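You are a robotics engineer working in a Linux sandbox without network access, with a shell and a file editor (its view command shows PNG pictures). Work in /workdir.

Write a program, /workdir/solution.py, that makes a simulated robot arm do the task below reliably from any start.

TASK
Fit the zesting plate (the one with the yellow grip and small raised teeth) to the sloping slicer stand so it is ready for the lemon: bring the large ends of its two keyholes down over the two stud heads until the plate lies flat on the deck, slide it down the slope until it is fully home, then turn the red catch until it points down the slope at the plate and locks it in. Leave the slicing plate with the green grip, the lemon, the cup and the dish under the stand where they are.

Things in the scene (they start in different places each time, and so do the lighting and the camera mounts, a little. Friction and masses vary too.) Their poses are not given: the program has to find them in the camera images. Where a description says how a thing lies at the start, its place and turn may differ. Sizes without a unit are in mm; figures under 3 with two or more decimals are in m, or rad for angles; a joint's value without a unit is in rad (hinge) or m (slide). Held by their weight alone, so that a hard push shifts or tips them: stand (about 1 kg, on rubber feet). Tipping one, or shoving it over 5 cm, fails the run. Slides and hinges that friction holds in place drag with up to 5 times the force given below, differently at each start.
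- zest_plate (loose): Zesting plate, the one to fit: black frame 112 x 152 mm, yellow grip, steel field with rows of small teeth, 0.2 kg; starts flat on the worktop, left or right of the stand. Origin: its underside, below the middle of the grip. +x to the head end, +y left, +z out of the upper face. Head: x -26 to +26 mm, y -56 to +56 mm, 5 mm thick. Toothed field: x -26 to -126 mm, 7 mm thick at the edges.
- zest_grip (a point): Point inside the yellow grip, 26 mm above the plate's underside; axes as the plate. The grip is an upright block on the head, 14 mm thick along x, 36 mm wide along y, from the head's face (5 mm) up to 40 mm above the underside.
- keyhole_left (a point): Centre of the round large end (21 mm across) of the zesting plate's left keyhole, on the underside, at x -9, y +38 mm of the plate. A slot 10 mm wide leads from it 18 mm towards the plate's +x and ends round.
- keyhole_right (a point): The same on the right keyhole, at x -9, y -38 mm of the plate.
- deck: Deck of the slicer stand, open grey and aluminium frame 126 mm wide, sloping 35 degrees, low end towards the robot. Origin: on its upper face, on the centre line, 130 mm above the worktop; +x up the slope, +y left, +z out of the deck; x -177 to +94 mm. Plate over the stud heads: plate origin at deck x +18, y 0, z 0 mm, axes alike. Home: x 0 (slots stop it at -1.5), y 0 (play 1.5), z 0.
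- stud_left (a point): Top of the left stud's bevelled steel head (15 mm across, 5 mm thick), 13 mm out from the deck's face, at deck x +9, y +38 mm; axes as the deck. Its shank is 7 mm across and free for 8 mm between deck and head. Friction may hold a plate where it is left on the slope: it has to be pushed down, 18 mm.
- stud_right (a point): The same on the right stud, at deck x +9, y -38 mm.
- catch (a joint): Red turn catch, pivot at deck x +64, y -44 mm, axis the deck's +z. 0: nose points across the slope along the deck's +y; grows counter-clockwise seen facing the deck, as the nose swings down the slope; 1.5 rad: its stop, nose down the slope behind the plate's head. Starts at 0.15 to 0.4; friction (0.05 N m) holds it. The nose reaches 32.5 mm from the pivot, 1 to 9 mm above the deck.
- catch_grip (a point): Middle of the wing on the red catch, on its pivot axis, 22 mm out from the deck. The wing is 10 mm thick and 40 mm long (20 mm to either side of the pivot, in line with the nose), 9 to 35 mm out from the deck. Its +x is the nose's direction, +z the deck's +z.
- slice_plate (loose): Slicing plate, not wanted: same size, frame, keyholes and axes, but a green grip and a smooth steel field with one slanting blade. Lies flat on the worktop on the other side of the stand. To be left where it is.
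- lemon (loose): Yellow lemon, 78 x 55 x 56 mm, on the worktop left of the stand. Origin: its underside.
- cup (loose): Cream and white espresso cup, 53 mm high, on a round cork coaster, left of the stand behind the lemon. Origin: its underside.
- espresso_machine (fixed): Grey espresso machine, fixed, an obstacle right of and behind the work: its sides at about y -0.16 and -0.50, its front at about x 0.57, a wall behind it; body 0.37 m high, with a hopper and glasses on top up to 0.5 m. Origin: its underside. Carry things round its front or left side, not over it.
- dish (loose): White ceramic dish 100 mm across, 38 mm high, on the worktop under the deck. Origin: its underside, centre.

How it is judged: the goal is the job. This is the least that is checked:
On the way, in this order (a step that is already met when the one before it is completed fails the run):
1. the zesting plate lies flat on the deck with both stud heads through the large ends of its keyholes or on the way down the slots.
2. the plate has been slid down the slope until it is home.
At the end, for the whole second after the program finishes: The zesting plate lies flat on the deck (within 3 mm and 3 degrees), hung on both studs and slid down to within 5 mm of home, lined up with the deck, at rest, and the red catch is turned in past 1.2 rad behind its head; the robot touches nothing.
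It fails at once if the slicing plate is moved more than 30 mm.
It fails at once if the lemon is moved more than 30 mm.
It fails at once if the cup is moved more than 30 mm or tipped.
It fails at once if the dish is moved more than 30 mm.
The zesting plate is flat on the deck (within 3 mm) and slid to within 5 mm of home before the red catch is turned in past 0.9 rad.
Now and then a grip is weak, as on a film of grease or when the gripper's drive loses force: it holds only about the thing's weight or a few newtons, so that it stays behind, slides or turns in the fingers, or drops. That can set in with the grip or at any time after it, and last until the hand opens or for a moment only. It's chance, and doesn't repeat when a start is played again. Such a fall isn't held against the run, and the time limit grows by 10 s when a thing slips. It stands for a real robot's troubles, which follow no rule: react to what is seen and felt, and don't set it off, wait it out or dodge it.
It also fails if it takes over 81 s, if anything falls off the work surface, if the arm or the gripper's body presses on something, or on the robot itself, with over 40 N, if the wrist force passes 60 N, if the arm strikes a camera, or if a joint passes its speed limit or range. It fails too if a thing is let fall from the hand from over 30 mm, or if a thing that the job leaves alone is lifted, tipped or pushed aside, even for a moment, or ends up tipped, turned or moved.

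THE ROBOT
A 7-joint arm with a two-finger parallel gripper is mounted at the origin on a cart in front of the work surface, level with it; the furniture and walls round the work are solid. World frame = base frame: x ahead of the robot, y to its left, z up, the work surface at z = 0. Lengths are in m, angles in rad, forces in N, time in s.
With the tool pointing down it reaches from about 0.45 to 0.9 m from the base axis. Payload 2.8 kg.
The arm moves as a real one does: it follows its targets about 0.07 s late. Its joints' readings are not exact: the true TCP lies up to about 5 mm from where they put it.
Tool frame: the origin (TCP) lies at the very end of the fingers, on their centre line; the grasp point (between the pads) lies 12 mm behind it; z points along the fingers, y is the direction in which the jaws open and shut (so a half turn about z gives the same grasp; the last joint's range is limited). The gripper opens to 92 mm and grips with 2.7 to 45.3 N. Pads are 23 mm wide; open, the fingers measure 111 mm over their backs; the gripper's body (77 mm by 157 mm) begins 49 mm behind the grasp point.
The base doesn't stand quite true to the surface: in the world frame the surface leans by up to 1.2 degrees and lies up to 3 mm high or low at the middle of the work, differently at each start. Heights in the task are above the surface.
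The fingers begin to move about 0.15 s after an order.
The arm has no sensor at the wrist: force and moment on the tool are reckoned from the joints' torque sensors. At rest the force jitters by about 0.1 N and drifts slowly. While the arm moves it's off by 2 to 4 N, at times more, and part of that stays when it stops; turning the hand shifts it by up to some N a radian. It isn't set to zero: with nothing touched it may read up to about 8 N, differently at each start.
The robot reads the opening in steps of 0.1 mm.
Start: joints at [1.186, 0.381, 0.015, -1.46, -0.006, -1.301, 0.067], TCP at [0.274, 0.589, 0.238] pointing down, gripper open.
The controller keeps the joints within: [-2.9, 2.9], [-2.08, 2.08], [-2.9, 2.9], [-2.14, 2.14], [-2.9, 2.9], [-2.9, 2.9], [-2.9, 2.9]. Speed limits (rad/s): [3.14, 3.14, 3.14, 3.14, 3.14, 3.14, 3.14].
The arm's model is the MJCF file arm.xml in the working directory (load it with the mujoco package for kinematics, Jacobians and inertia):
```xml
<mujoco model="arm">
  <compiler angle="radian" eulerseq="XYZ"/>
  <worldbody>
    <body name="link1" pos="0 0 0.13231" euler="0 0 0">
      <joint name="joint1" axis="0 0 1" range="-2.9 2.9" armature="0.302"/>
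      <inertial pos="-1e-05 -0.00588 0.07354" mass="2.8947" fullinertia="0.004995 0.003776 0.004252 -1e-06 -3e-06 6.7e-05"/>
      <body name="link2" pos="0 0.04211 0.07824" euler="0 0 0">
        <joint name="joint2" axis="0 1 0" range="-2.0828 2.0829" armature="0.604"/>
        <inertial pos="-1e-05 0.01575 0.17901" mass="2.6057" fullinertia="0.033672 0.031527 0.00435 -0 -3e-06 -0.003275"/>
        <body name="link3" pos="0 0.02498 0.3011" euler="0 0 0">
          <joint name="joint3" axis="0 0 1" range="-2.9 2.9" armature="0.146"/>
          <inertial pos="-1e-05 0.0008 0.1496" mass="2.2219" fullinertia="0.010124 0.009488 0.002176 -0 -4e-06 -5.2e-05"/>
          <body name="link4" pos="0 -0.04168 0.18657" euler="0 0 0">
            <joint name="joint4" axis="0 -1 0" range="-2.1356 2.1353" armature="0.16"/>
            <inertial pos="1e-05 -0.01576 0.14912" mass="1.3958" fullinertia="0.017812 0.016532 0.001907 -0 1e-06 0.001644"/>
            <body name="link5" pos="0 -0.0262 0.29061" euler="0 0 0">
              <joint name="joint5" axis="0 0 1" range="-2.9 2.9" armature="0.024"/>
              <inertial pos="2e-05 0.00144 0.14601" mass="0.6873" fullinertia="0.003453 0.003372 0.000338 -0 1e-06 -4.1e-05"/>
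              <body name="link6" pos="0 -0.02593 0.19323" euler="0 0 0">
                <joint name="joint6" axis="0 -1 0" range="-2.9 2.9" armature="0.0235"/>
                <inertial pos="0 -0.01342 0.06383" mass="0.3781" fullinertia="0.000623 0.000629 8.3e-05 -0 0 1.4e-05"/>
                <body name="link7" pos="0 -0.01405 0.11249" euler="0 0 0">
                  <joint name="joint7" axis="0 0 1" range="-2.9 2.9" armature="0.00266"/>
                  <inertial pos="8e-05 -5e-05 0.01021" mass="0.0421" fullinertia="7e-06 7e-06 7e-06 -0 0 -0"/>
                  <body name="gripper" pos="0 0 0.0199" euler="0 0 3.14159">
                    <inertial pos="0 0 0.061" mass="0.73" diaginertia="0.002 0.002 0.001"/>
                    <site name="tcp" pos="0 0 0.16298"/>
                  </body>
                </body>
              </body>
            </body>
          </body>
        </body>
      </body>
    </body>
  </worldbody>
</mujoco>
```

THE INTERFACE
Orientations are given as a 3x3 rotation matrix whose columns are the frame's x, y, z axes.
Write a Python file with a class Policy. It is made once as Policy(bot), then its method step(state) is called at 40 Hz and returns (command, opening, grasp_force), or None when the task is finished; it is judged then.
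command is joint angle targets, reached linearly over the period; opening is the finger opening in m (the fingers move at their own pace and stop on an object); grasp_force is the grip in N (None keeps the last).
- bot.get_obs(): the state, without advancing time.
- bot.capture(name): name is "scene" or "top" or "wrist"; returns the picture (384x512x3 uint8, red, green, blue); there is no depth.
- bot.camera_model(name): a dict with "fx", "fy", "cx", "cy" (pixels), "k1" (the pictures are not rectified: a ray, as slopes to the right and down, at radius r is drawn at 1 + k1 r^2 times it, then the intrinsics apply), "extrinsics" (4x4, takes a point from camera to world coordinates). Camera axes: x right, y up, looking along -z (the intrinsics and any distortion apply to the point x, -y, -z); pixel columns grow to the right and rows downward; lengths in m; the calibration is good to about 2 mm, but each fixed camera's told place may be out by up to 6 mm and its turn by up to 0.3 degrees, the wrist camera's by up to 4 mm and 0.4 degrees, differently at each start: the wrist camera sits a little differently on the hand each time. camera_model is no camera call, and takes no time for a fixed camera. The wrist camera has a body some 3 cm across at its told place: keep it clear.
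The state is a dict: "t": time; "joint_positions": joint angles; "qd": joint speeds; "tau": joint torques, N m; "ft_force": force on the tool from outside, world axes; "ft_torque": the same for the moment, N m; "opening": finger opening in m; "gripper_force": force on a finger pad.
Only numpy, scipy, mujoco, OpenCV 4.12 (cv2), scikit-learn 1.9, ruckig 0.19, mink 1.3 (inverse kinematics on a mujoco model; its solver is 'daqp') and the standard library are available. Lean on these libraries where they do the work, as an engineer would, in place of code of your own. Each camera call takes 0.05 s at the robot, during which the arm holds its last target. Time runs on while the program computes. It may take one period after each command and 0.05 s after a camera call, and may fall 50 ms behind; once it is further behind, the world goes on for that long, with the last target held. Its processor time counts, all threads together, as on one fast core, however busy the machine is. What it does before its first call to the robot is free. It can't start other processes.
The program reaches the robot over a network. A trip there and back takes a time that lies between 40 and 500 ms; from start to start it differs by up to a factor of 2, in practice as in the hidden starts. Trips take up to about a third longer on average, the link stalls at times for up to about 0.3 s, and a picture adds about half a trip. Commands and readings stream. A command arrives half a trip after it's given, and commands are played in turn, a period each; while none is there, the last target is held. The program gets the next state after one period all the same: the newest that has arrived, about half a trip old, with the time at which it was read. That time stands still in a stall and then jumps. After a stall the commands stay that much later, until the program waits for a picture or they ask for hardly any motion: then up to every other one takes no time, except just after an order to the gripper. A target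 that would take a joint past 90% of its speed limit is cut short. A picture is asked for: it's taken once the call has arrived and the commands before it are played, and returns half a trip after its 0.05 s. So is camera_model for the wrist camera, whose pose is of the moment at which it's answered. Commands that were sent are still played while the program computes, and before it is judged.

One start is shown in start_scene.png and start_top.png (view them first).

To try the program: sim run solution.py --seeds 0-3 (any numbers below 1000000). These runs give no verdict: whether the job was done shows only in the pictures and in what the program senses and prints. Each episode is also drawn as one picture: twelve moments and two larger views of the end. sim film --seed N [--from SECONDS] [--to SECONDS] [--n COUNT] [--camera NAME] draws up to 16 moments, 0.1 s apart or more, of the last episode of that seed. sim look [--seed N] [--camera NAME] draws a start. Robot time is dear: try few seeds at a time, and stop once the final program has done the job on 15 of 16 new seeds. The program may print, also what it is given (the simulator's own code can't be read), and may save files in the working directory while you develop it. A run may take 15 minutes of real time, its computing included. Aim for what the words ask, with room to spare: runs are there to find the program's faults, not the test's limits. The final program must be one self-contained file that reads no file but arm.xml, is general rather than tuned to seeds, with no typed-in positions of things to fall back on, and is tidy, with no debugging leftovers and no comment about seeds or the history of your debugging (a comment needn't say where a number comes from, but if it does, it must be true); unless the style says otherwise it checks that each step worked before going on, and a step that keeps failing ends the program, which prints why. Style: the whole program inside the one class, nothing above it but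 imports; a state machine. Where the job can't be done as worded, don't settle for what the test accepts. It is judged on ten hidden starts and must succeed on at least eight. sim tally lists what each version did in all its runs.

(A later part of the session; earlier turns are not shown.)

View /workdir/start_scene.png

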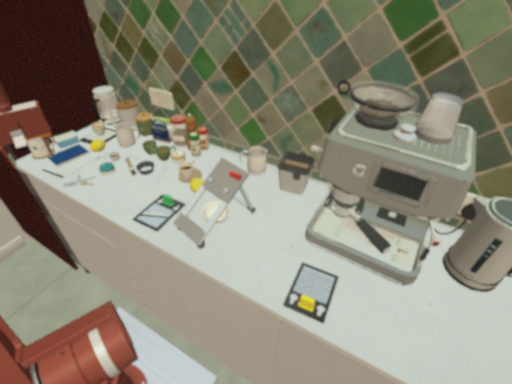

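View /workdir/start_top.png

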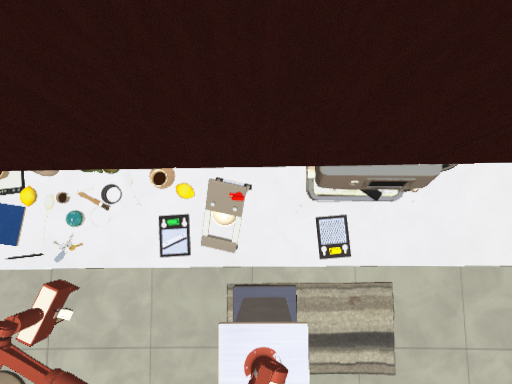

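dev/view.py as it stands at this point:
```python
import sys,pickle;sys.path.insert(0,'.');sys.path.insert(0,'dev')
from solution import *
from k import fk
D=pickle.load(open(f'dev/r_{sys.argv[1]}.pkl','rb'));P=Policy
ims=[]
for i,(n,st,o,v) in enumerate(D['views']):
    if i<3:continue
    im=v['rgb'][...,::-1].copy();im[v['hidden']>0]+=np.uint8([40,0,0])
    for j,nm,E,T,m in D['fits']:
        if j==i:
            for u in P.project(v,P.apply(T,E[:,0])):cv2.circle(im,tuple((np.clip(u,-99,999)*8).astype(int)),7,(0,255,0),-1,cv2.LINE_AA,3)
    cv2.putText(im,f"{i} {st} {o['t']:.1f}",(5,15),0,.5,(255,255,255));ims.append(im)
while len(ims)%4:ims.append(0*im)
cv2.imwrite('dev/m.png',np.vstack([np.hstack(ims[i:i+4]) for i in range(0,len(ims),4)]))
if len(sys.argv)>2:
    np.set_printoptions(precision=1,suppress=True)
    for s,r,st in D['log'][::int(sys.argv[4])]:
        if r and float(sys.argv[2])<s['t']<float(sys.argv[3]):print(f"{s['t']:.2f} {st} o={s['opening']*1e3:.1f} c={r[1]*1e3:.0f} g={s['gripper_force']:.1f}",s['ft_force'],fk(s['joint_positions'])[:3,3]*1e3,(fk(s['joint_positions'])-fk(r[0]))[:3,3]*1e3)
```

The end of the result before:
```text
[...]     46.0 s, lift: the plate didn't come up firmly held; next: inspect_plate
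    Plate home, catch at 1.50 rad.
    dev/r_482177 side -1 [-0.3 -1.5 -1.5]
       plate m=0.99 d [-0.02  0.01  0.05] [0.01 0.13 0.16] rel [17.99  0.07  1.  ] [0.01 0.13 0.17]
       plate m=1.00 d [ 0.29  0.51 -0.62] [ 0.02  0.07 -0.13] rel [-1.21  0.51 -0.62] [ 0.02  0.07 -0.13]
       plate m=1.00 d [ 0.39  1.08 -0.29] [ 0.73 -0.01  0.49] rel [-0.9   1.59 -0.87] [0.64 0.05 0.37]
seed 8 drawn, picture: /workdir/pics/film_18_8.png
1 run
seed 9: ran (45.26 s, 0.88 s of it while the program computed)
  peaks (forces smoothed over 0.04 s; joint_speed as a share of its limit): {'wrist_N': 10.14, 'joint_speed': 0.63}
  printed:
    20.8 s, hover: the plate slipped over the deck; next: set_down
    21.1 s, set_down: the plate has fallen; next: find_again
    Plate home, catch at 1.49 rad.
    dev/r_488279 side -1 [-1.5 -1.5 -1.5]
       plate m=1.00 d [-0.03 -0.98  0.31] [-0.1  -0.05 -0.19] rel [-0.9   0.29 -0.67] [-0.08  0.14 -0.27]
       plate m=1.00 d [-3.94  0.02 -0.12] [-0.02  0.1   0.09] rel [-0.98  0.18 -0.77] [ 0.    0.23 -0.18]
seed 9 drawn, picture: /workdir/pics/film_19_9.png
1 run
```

```bash
cd /workdir; cat dev/r_500526.txt dev/r_482177.txt dev/r_488279.txt| cut -c1-140;  python dev/view.py 488279; cp dev/m.png dev/m2.png; python dev/view.py 482177 15 19 5;python dev/view.py 482177 42 46 5; python dev/view.py 500526 19.5 24 5
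```

View /workdir/dev/m.png

View /workdir/dev/m2.png

```text
0.0 survey
   hand m=1.00 d [-0.6   0.86 -2.78] [-0.25 -0.    0.  ]
   hand m=0.97 d [0.08 0.03 0.21] [ 0.06 -0.    0.  ]
1.2 inspect_stand
   deck m=0.83 d [4.31 0.7  0.92] [-0.55  0.65  0.51] abs [604.55  78.6  133.23] [ -3.67 -34.35   0.89]
   deck m=0.83 d [-0.29 -1.36  0.54] [-0.02 -0.    0.  ] abs [603.93  77.28 133.49] [ -3.69 -34.35   0.91]
6.7 inspect_plate
   plate m=1.00 d [ 1.43 -2.44  5.65] [-0.62  1.04  0.56] abs [454.53 337.59   5.65] [-16.62   1.04   0.56]
10.3 grasp
12.8 lift
   plate m=1.00 d [-0.13 -0.48  0.29] [0.04 0.45 0.12]
14.6 carry
16.9 hover
   plate m=1.00 d [-0.15  0.14  0.02] [-0.01 -0.07  0.19]
18.9 lower
   plate m=0.96 d [ -0.29   0.87 -12.45] [-0.26 -0.13  1.16] rel [27.86  1.08 -6.5 ] [-0.43 -1.01  1.3 ]
23.1 check_home
   bare m=0.49 d [-2.94  0.24 -7.25] [-0.12 -0.   -0.  ]
   plate m=1.00 d [-2.46 -0.13 -1.62] [ 0.2   0.87 -1.27] rel [ 9.43  1.04 -8.16] [-0.21 -0.14  0.02]
   catch None
24.4 find_again
28.0 inspect_stand
   deck m=0.75 d [ 0.76  1.19 -0.83] [-0.15 -0.12 -0.2 ] abs [617.09  78.41 133.24] [ -3.88 -34.47   0.81]
   deck m=0.87 d [-0.46 -1.43  0.4 ] [-0.11  0.   -0.  ] abs [616.4   77.02 133.29] [ -4.01 -34.47   0.89]
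32.3 inspect_plate
   plate m=1.00 d [-4.15  2.27 -7.91] [-0.17  0.17 -0.12] abs [616.3   79.02 132.32] [ -3.89 -34.19   0.9 ]
34.2 check_home
   bare m=0.79 d [0.09 0.   0.13] [-0.01  0.   -0.  ]
   plate m=1.00 d [-4.18  2.63 -0.18] [-0.   -0.05  0.03] rel [-0.93  0.6  -0.86] [0.09 0.24 0.11]
   catch 0.32
36.0 turn_catch
42.0 check_locked
   bare m=0.81 d [ 0.18 -0.02 -0.18] [-0.04  0.    0.  ]
   plate m=1.00 d [ 0.1  -0.15 -0.04] [-0.03  0.17 -0.05] rel [-0.92  0.45 -1.03] [0.08 0.41 0.06]
   catch 1.5
44.4 done
0.0 survey
   hand m=0.95 d [-1.02 -1.87 -1.74] [ 0.17 -0.   -0.  ]
   hand m=0.99 d [0.12 0.03 0.19] [ 0.01 -0.   -0.  ]
0.9 inspect_stand
   deck m=0.87 d [ 1.25  1.19 -1.3 ] [-0.39  0.33  0.14] abs [561.67  37.59 129.65] [  8.52 -34.67   0.42]
   deck m=0.80 d [ 0.06 -1.85  0.43] [ 0.01 -0.   -0.  ] abs [561.77  35.73 130.03] [  8.53 -34.68   0.41]
8.0 inspect_plate
   plate m=1.00 d [ 0.53 -0.45 -0.98] [-2.49  0.74  0.43] abs [471.58 347.79  -0.98] [-10.49   0.74   0.43]
12.3 grasp
14.7 lift
   plate m=1.00 d [-0.34 -0.57  0.41] [-0.04  0.53  0.17]
18.7 inspect_plate
   plate m=1.00 d [-0.75 -0.67 -0.  ] [-0.04  0.07 -0.07] abs [470.72 347.26  -0.98] [-10.53   0.81   0.36]
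20.2 grasp
22.6 lift
   plate m=1.00 d [-0.31 -0.46  0.4 ] [-0.02  0.3   0.22]
24.3 carry
26.7 set_down
31.0 inspect_stand
   deck m=0.91 d [-0.34  0.85 -0.46] [-1.73 -0.03 -1.1 ] abs [561.59  36.57 129.46] [  8.43 -34.67   0.5 ]
   deck m=0.80 d [ 0.4  -0.84  0.53] [ 0.01 -0.   -0.  ] abs [561.75  35.74 130.11] [  8.44 -34.68   0.49]
35.9 inspect_plate
   plate m=1.00 d [-1.34 -0.21  1.53] [-0.03 -0.01 -0.01] abs [477.16 218.63  -0.77] [1.1  0.63 0.56]
40.2 grasp
42.6 lift
   plate m=0.54 d [-1.87 -1.63 -3.28] [-0.04 -0.43  0.58]
   plate m=0.98 d [ -0.21  -0.48 -15.23] [-0.06 -0.43 -0.23]
46.0 inspect_plate
   plate m=1.00 d [0.34 0.22 0.03] [-0.05 -0.03  0.06] abs [477.51 218.86  -0.74] [1.05 0.6  0.61]
47.6 grasp
50.0 lift
   plate m=1.00 d [-0.32 -0.71  0.29] [-0.03  0.47 -0.03]
51.7 carry
54.9 hover
   plate m=1.00 d [-0.1   0.12 -0.03] [0.02 0.16 0.17]
56.9 lower
   plate m=0.99 d [-0.02  0.01  0.05] [0.01 0.13 0.16] rel [17.99  0.07  1.  ] [0.01 0.13 0.17]
59.9 slide
63.4 check_home
   bare m=0.74 d [ 0.08  0.01 -0.05] [0.11 0.   0.  ]
   plate m=1.00 d [ 0.29  0.51 -0.62] [ 0.02  0.07 -0.13] rel [-1.21  0.51 -0.62] [ 0.02  0.07 -0.13]
   catch 0.19
64.9 turn_catch
70.9 check_locked
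   bare m=0.82 d [0.16 1.13 0.37] [ 0.56 -0.    0.  ]
   plate m=1.00 d [ 0.39  1.08 -0.29] [ 0.73 -0.01  0.49] rel [-0.9   1.59 -0.87] [0.64 0.05 0.37]
   catch 1.5
73.2 done
0.0 survey
   hand m=0.91 d [-0.14  1.2  -1.6 ] [ 0.01  0.   -0.  ]
   hand m=0.97 d [0.04 0.06 0.25] [ 0.    0.01 -0.  ]
0.8 inspect_stand
   deck m=0.90 d [ 1.63  2.51 -2.39] [-0.5   0.72 -0.32] abs [556.24 128.11 128.98] [  8.39 -34.28   0.03]
   deck m=0.75 d [ 0.   -1.12  0.52] [-0.07 -0.   -0.  ] abs [556.12 126.97 129.41] [  8.31 -34.28   0.07]
7.1 inspect_plate
   plate m=1.00 d [0.76 1.63 2.6 ] [ 1.11 -0.07 -0.6 ] abs [ 467.   -272.04    2.6 ] [-96.89  -0.07  -0.6 ]
11.6 grasp
13.9 lift
   plate m=1.00 d [-0.18 -0.04  0.18] [ 0.01  0.11 -0.01]
15.6 carry
18.9 hover
   plate m=0.42 d [-2.7  -0.84 -0.8 ] [ 0.57 -0.45 -0.04]
   plate m=1.00 d [ -7.63   0.3  -12.76] [ 0.27 -5.16 -0.69]
20.8 set_down
21.1 find_again
26.4 inspect_stand
   deck m=0.91 d [ 0.63  0.65 -0.73] [-1.49 -0.15 -1.26] abs [556.91 127.78 129.16] [  8.51 -34.42  -0.17]
   deck m=0.82 d [-0.16 -1.1   0.36] [-0.01 -0.   -0.  ] abs [556.74 126.65 129.37] [  8.5  -34.42  -0.17]
31.8 inspect_plate
   plate m=1.00 d [ 0.05  1.85 -1.34] [ 2.17  0.05 -0.21] abs [556.4  127.87 128.07] [  8.52 -34.23  -0.26]
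33.7 check_home
   bare m=0.80 d [ 0.15  0.11 -0.01] [-0.1  0.  -0. ]
   plate m=1.00 d [-0.03 -0.98  0.31] [-0.1  -0.05 -0.19] rel [-0.9   0.29 -0.67] [-0.08  0.14 -0.27]
   catch 0.17
35.5 turn_catch
41.5 check_locked
   bare m=0.78 d [ 0.11 -0.   -0.06] [ 0.01  0.   -0.  ]
   plate m=1.00 d [-3.94  0.02 -0.12] [-0.02  0.1   0.09] rel [-0.98  0.18 -0.77] [ 0.    0.23 -0.18]
   catch 1.4899999999999998
43.8 done
15.01 lift o=13.8 c=0 g=42.0 [ 6.8 11.   3. ] [472.1 348.3  12. ] [ 0.3  0.7 -5.1]
15.15 lift o=13.8 c=0 g=42.0 [ 7.  11.1  2.7] [472.1 348.3  12. ] [  0.2   0.8 -11.3]
15.27 lift o=13.8 c=0 g=42.0 [ 6.9 14.1  0.5] [470.8 346.9  14.4] [ -1.1  -0.6 -15. ]
15.38 lift o=13.8 c=0 g=42.0 [ 6.4 12.1 -2.2] [470.  346.   19.7] [ -2.   -1.5 -13.4]
15.53 lift o=13.8 c=0 g=33.2 [ 5.1 12.  -0.3] [471.1 346.8  28.6] [-0.9 -0.6 -5.4]
15.64 lift o=13.8 c=0 g=33.2 [ 5.  12.1 -0.3] [471.6 347.2  32.6] [-0.4 -0.2 -1.4]
15.77 lift o=13.8 c=0 g=33.2 [ 6.2 12.  -0.9] [471.7 347.3  33.7] [-0.3 -0.1 -0.3]
15.89 lift o=13.8 c=0 g=33.2 [ 6.5 12.3 -0.5] [471.8 347.4  33.8] [-0.2 -0.1 -0.2]
16.02 lift o=13.8 c=0 g=33.2 [ 6.9 12.4 -1.2] [471.8 347.5  33.9] [-0.1  0.  -0.1]
16.14 lift o=13.8 c=0 g=33.2 [ 6.5 11.9 -1.2] [471.9 347.5  33.9] [-0.1  0.  -0.1]
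16.54 lift o=13.8 c=0 g=33.2 [ 6.3 11.8 -1. ] [471.9 347.5  34. ] [-0.1  0.1  0.1]
16.65 lift o=13.9 c=0 g=10.0 [ 6.6 11.7 -1.2] [472.  347.4  34. ] [-0.  -0.   1.4]
16.77 lift o=13.9 c=0 g=10.0 [ 6.4 11.9 -0.7] [472.  347.4  34. ] [ 0.1 -0.1  4.9]
16.92 lift o=13.9 c=0 g=10.0 [ 6.1 11.3 -0.2] [472.8 347.8  33.9] [1.  0.3 9.7]
17.03 lift o=13.9 c=0 g=10.0 [ 5.7 11.8  0.6] [473.5 348.7  31.2] [ 1.6  1.1 12. ]
17.17 lift o=13.9 c=0 g=10.0 [ 5.4 12.5  1.7] [473.3 348.7  25.2] [1.5 1.1 9.6]
17.29 lift o=13.9 c=0 g=10.0 [ 6.5 12.  -0.5] [472.5 348.1  19.3] [0.7 0.5 5.1]
17.40 lift o=13.9 c=0 g=10.0 [ 6.5 12.3 -1.2] [472.1 347.8  15.9] [0.3 0.2 1.8]
17.53 lift o=13.9 c=36 g=10.0 [ 5.4 13.2  0.8] [471.9 347.7  14.3] [0.2 0.1 0.2]
17.60 lift o=13.9 c=36 g=10.0 [ 5.2 12.9  0.7] [471.9 347.7  14.1] [0.1 0.1 0.1]
17.78 lift o=19.5 c=36 g=0.0 [ 4.4 12.3  2.9] [471.8 347.7  14.3] [0.  0.  0.3]
17.91 lift o=34.5 c=36 g=0.0 [ 6.3 11.6  2.6] [471.5 347.5  14.2] [-0.2 -0.1  0.1]
18.02 lift o=35.9 c=36 g=0.0 [ 6.4 12.4  3.1] [471.4 347.4  14.3] [-0.4 -0.2 -1.9]
18.13 lift o=36.0 c=36 g=0.0 [ 6.6 12.1  2.5] [471.3 347.4  14.2] [-0.6 -0.2 -9.7]
18.28 lift o=36.0 c=36 g=0.0 [ 6.9 12.3  2.2] [471.3 347.4  14.2] [ -0.7  -0.1 -20.8]
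18.42 lift o=36.0 c=36 g=0.0 [ 6.7 13.   1.5] [470.9 346.8  16.4] [ -1.2  -0.5 -28.6]
18.53 lift o=36.0 c=36 g=0.0 [ 5.6 12.   2.4] [469.7 345.6  24.9] [ -2.4  -1.7 -24.6]
18.66 lift o=36.0 c=36 g=0.0 [ 6.3 10.9  0.9] [470.7 346.2  37.4] [ -1.5  -1.1 -12.6]
18.78 inspect_plate o=36.0 c=36 g=0.0 [ 5.  12.3  2.2] [471.9 346.8  46.8] [ 0.8 -0.6 -4.6]
18.92 inspect_plate o=36.0 c=36 g=0.0 [ 4.7 12.8  2.3] [472.1 346.9  50. ] [  7.3  -1.8 -10.2]
42.08 grasp o=36.0 c=0 g=0.0 [ 4.7 11.5  3.1] [477.2 219.   12.3] [-0.1  0.5  0. ]
42.20 grasp o=36.0 c=0 g=0.0 [ 4.6 11.6  3.5] [477.3 218.8  12.3] [-0.   0.3  0. ]
42.33 grasp o=36.0 c=0 g=0.0 [ 4.3 11.2  3.4] [477.3 218.7  12.2] [0.  0.2 0. ]
42.45 grasp o=25.6 c=0 g=0.0 [ 4.4 11.1  3.3] [477.4 218.7  12.2] [0.1 0.2 0. ]
42.57 grasp o=13.8 c=0 g=42.0 [ 3.8 11.6  4.3] [477.5 218.7  12.3] [0.2 0.2 0. ]
42.72 lift o=13.9 c=0 g=17.7 [ 4.6 11.4  4. ] [477.5 218.7  12.3] [ 0.2  0.2 -0.4]
42.77 lift o=13.9 c=0 g=13.6 [ 4.6 11.5  3.9] [477.5 218.7  12.3] [ 0.2  0.3 -3.1]
42.97 lift o=13.9 c=0 g=13.1 [ 5.3 11.8  3.2] [477.5 218.7  12.3] [ 0.1  0.3 -8.7]
43.09 lift o=13.9 c=0 g=13.1 [ 5.4 11.6  2.8] [477.3 218.6  12.3] [ -0.2   0.3 -15.1]
43.21 lift o=13.9 c=0 g=13.1 [ 5.2 12.   2.7] [476.  218.   13.3] [ -1.5  -0.4 -19. ]
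43.33 lift o=13.9 c=0 g=13.1 [ 5.1 13.1 -0.2] [475.2 217.1  18. ] [ -2.3  -1.2 -16.1]
43.46 lift o=13.9 c=0 g=13.1 [ 5.  11.6  1.2] [475.4 217.1  25.6] [-2.1 -1.2 -8.6]
43.57 lift o=13.9 c=0 g=13.1 [ 4.5 14.5  0.4] [475.8 217.3  30.9] [-1.7 -1.  -3.3]
43.72 lift o=13.8 c=0 g=13.1 [ 3.8 12.4  2. ] [476.5 217.5  33.8] [-1.1 -0.8 -0.4]
43.80 lift o=13.8 c=0 g=13.1 [ 4.8 12.3  1.4] [476.7 217.6  34. ] [-0.9 -0.7 -0.2]
43.95 lift o=13.8 c=0 g=13.1 [ 4.3 11.7  2. ] [477.  217.7  34.1] [-0.6 -0.6 -0.1]
44.40 lift o=13.8 c=0 g=13.1 [ 4.8 14.   1.3] [477.5 218.3  34.2] [-0. -0. -0.]
44.52 lift o=13.8 c=0 g=10.0 [ 4.7 13.9  1.6] [477.5 218.3  34.2] [-0.   0.  -0.5]
44.67 lift o=13.8 c=0 g=10.0 [ 4.9 13.9  1.2] [477.5 218.3  34.2] [-0.   0.1 -1.2]
44.78 lift o=13.8 c=36 g=10.0 [ 5.1 13.6  0.2] [477.6 218.4  34.5] [ 0.   0.1 -1. ]
44.91 lift o=13.8 c=36 g=10.0 [ 3.3 12.7  0.8] [478.7 218.8  35.2] [ 1.1  0.5 -0.3]
45.03 lift o=13.8 c=36 g=10.0 [ 3.1 11.2  2. ] [478.4 218.7  35.4] [ 0.9  0.4 -0.1]
45.17 lift o=26.1 c=36 g=0.0 [ 3.4 11.4  3.3] [478.1 218.5  36. ] [0.5 0.3 0.5]
45.27 lift o=34.8 c=36 g=0.0 [ 2.9 11.3  3.4] [478.2 218.6  36.2] [0.6 0.3 0.5]
45.41 lift o=36.0 c=36 g=0.0 [ 2.7 11.2  3. ] [478.2 218.6  36.2] [ 0.6  0.4 -2.5]
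45.54 lift o=36.0 c=36 g=0.0 [ 2.6 11.6  2.5] [478.1 218.5  36.4] [  0.4   0.3 -11.1]
45.66 lift o=36.0 c=36 g=0.0 [ 4.4 11.9  1.5] [477.7 218.2  38.9] [ -0.1   0.1 -19.8]
45.78 lift o=36.0 c=36 g=0.0 [ 3.4 13.4  2.3] [477.8 217.9  47.4] [ -0.2  -0.  -20.4]
45.91 lift o=36.0 c=36 g=0.0 [ 4.5 11.6  3.6] [478.1 218.   58.8] [  0.1   0.1 -12.4]
19.60 lower o=18.1 c=0 g=0.5 [-3.4 -6.7 -0.5] [597.2  77.2 173.5] [-3.9 -0.6  3.6]
19.73 lower o=13.8 c=0 g=41.3 [-2.8 -6.8  0.6] [599.5  77.2 171. ] [-1.6 -0.6  1.1]
19.84 lower o=13.8 c=0 g=41.3 [-2.8 -5.7  1. ] [600.6  77.2 169.8] [-0.6 -0.6  0.1]
19.99 lower o=13.8 c=0 g=41.3 [-2.9 -4.9  0.7] [601.1  77.4 169.7] [-0.8 -0.4  0.9]
20.12 lower o=13.8 c=0 g=41.3 [-2.7 -4.6  0.2] [601.2  77.6 169.7] [-1.9 -0.1  2.7]
20.15 lower o=13.8 c=0 g=41.3 [-2.5 -3.8  0.4] [601.3  77.6 169.6] [-3.4 -0.   5.1]
20.36 lower o=13.8 c=0 g=41.3 [-3.6 -6.  -1. ] [602.5  77.6 167.8] [-4.1 -0.   5.9]
20.49 lower o=13.8 c=0 g=41.3 [-4.5 -6.4  0.6] [602.9  77.6 167.6] [-5.4  0.1  8.2]
20.61 lower o=13.8 c=0 g=41.7 [-11.1  -8.4   7.1] [604.   77.6 165.8] [-5.8  0.1  8.6]
20.73 lower o=13.8 c=0 g=41.9 [-14.2  -5.8  12.5] [607.   77.8 164.9] [-3.8  0.3  9.3]
20.86 lower o=13.8 c=0 g=41.9 [-16.3  -6.4  19.1] [610.5  77.7 164.8] [-0.5  0.3  9.3]
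20.98 lower o=13.8 c=0 g=42.0 [-19.2  -4.8  24.4] [613.6  77.5 164.7] [2.7 0.1 9.2]
21.12 lower o=13.8 c=0 g=42.1 [-18.1  -5.9  25.9] [616.   77.2 164.6] [ 5.  -0.2  9.1]
21.24 lower o=13.8 c=0 g=42.1 [-18.5  -4.7  25.8] [616.6  77.1 164.6] [ 5.6 -0.3  9.1]
21.37 lower o=13.8 c=0 g=42.1 [-18.4  -4.8  25.8] [616.6  77.1 164.6] [ 5.6 -0.3  9.1]
21.78 lower o=13.8 c=36 g=42.1 [-18.4  -4.7  25.9] [616.6  77.1 164.6] [ 5.6 -0.3  9.1]
21.89 lower o=13.8 c=36 g=42.1 [-18.4  -4.7  25.9] [616.6  77.1 164.6] [ 5.6 -0.3  9.1]
22.03 lower o=14.1 c=36 g=10.1 [-11.1  -4.9  18. ] [616.9  77.2 163.8] [ 5.9 -0.2  8.3]
22.12 lower o=16.9 c=36 g=0.0 [-1.8 -5.9  0.6] [615.5  77.8 161.7] [4.6 0.4 6.2]
22.28 lower o=35.1 c=36 g=0.2 [-3.5 -6.3  1.7] [612.8  78.  157.6] [2.1 0.5 1.9]
22.38 lower o=35.9 c=36 g=0.0 [-3.3 -5.8  1.3] [612.3  77.7 156.9] [ 3.4  0.2 -1.6]
22.50 lower o=36.0 c=36 g=0.0 [-3.9 -6.1  0.6] [611.7  77.5 156.2] [ 7.6 -0.2 -9.2]
22.65 lower o=36.0 c=36 g=0.0 [-1.6 -5.  -1.7] [609.7  76.  156.7] [ 11.5  -2.  -17.3]
22.77 lower o=36.0 c=36 g=0.0 [-2.8 -5.   1.4] [605.6  74.8 162.6] [ 12.6  -3.4 -18.7]
22.90 lower o=36.0 c=36 g=0.0 [-2.4 -6.2  1. ] [599.8  75.1 171.2] [  9.1  -3.3 -13.5]
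23.02 lower o=36.0 c=36 g=0.0 [-2.3 -7.2  1.3] [594.5  77.2 179.3] [ 4.1 -1.1 -5.8]
23.15 check_home o=36.0 c=90 g=0.0 [-1.9 -6.   0.7] [591.8  77.4 183.9] [ 0.6 -0.8 -2.2]
23.28 check_home o=36.0 c=90 g=0.0 [-2.8 -7.5  1.9] [590.8  77.6 184.8] [-3.7  0.1 -6.4]
23.38 check_home o=36.0 c=90 g=0.0 [-2.8 -7.5  1.6] [590.5  77.6 184.7] [ -6.8   0.8 -10.7]
23.52 check_home o=57.7 c=90 g=0.0 [-3.7 -7.4 -0.4] [591.6  77.3 187.4] [-6.   0.5 -8.4]
23.63 check_home o=84.3 c=90 g=0.0 [-2.  -7.3  2.9] [595.8  77.4 193.3] [-1.9  0.6 -2.5]
23.77 check_home o=89.7 c=90 g=0.0 [-3.4 -6.1  0.4] [597.2  77.2 195.4] [-0.4  0.4 -0.4]
23.91 check_home o=90.0 c=90 g=0.0 [-2.9 -6.2 -0.5] [597.3  77.  195.5] [-0.3  0.2 -0.3]
```

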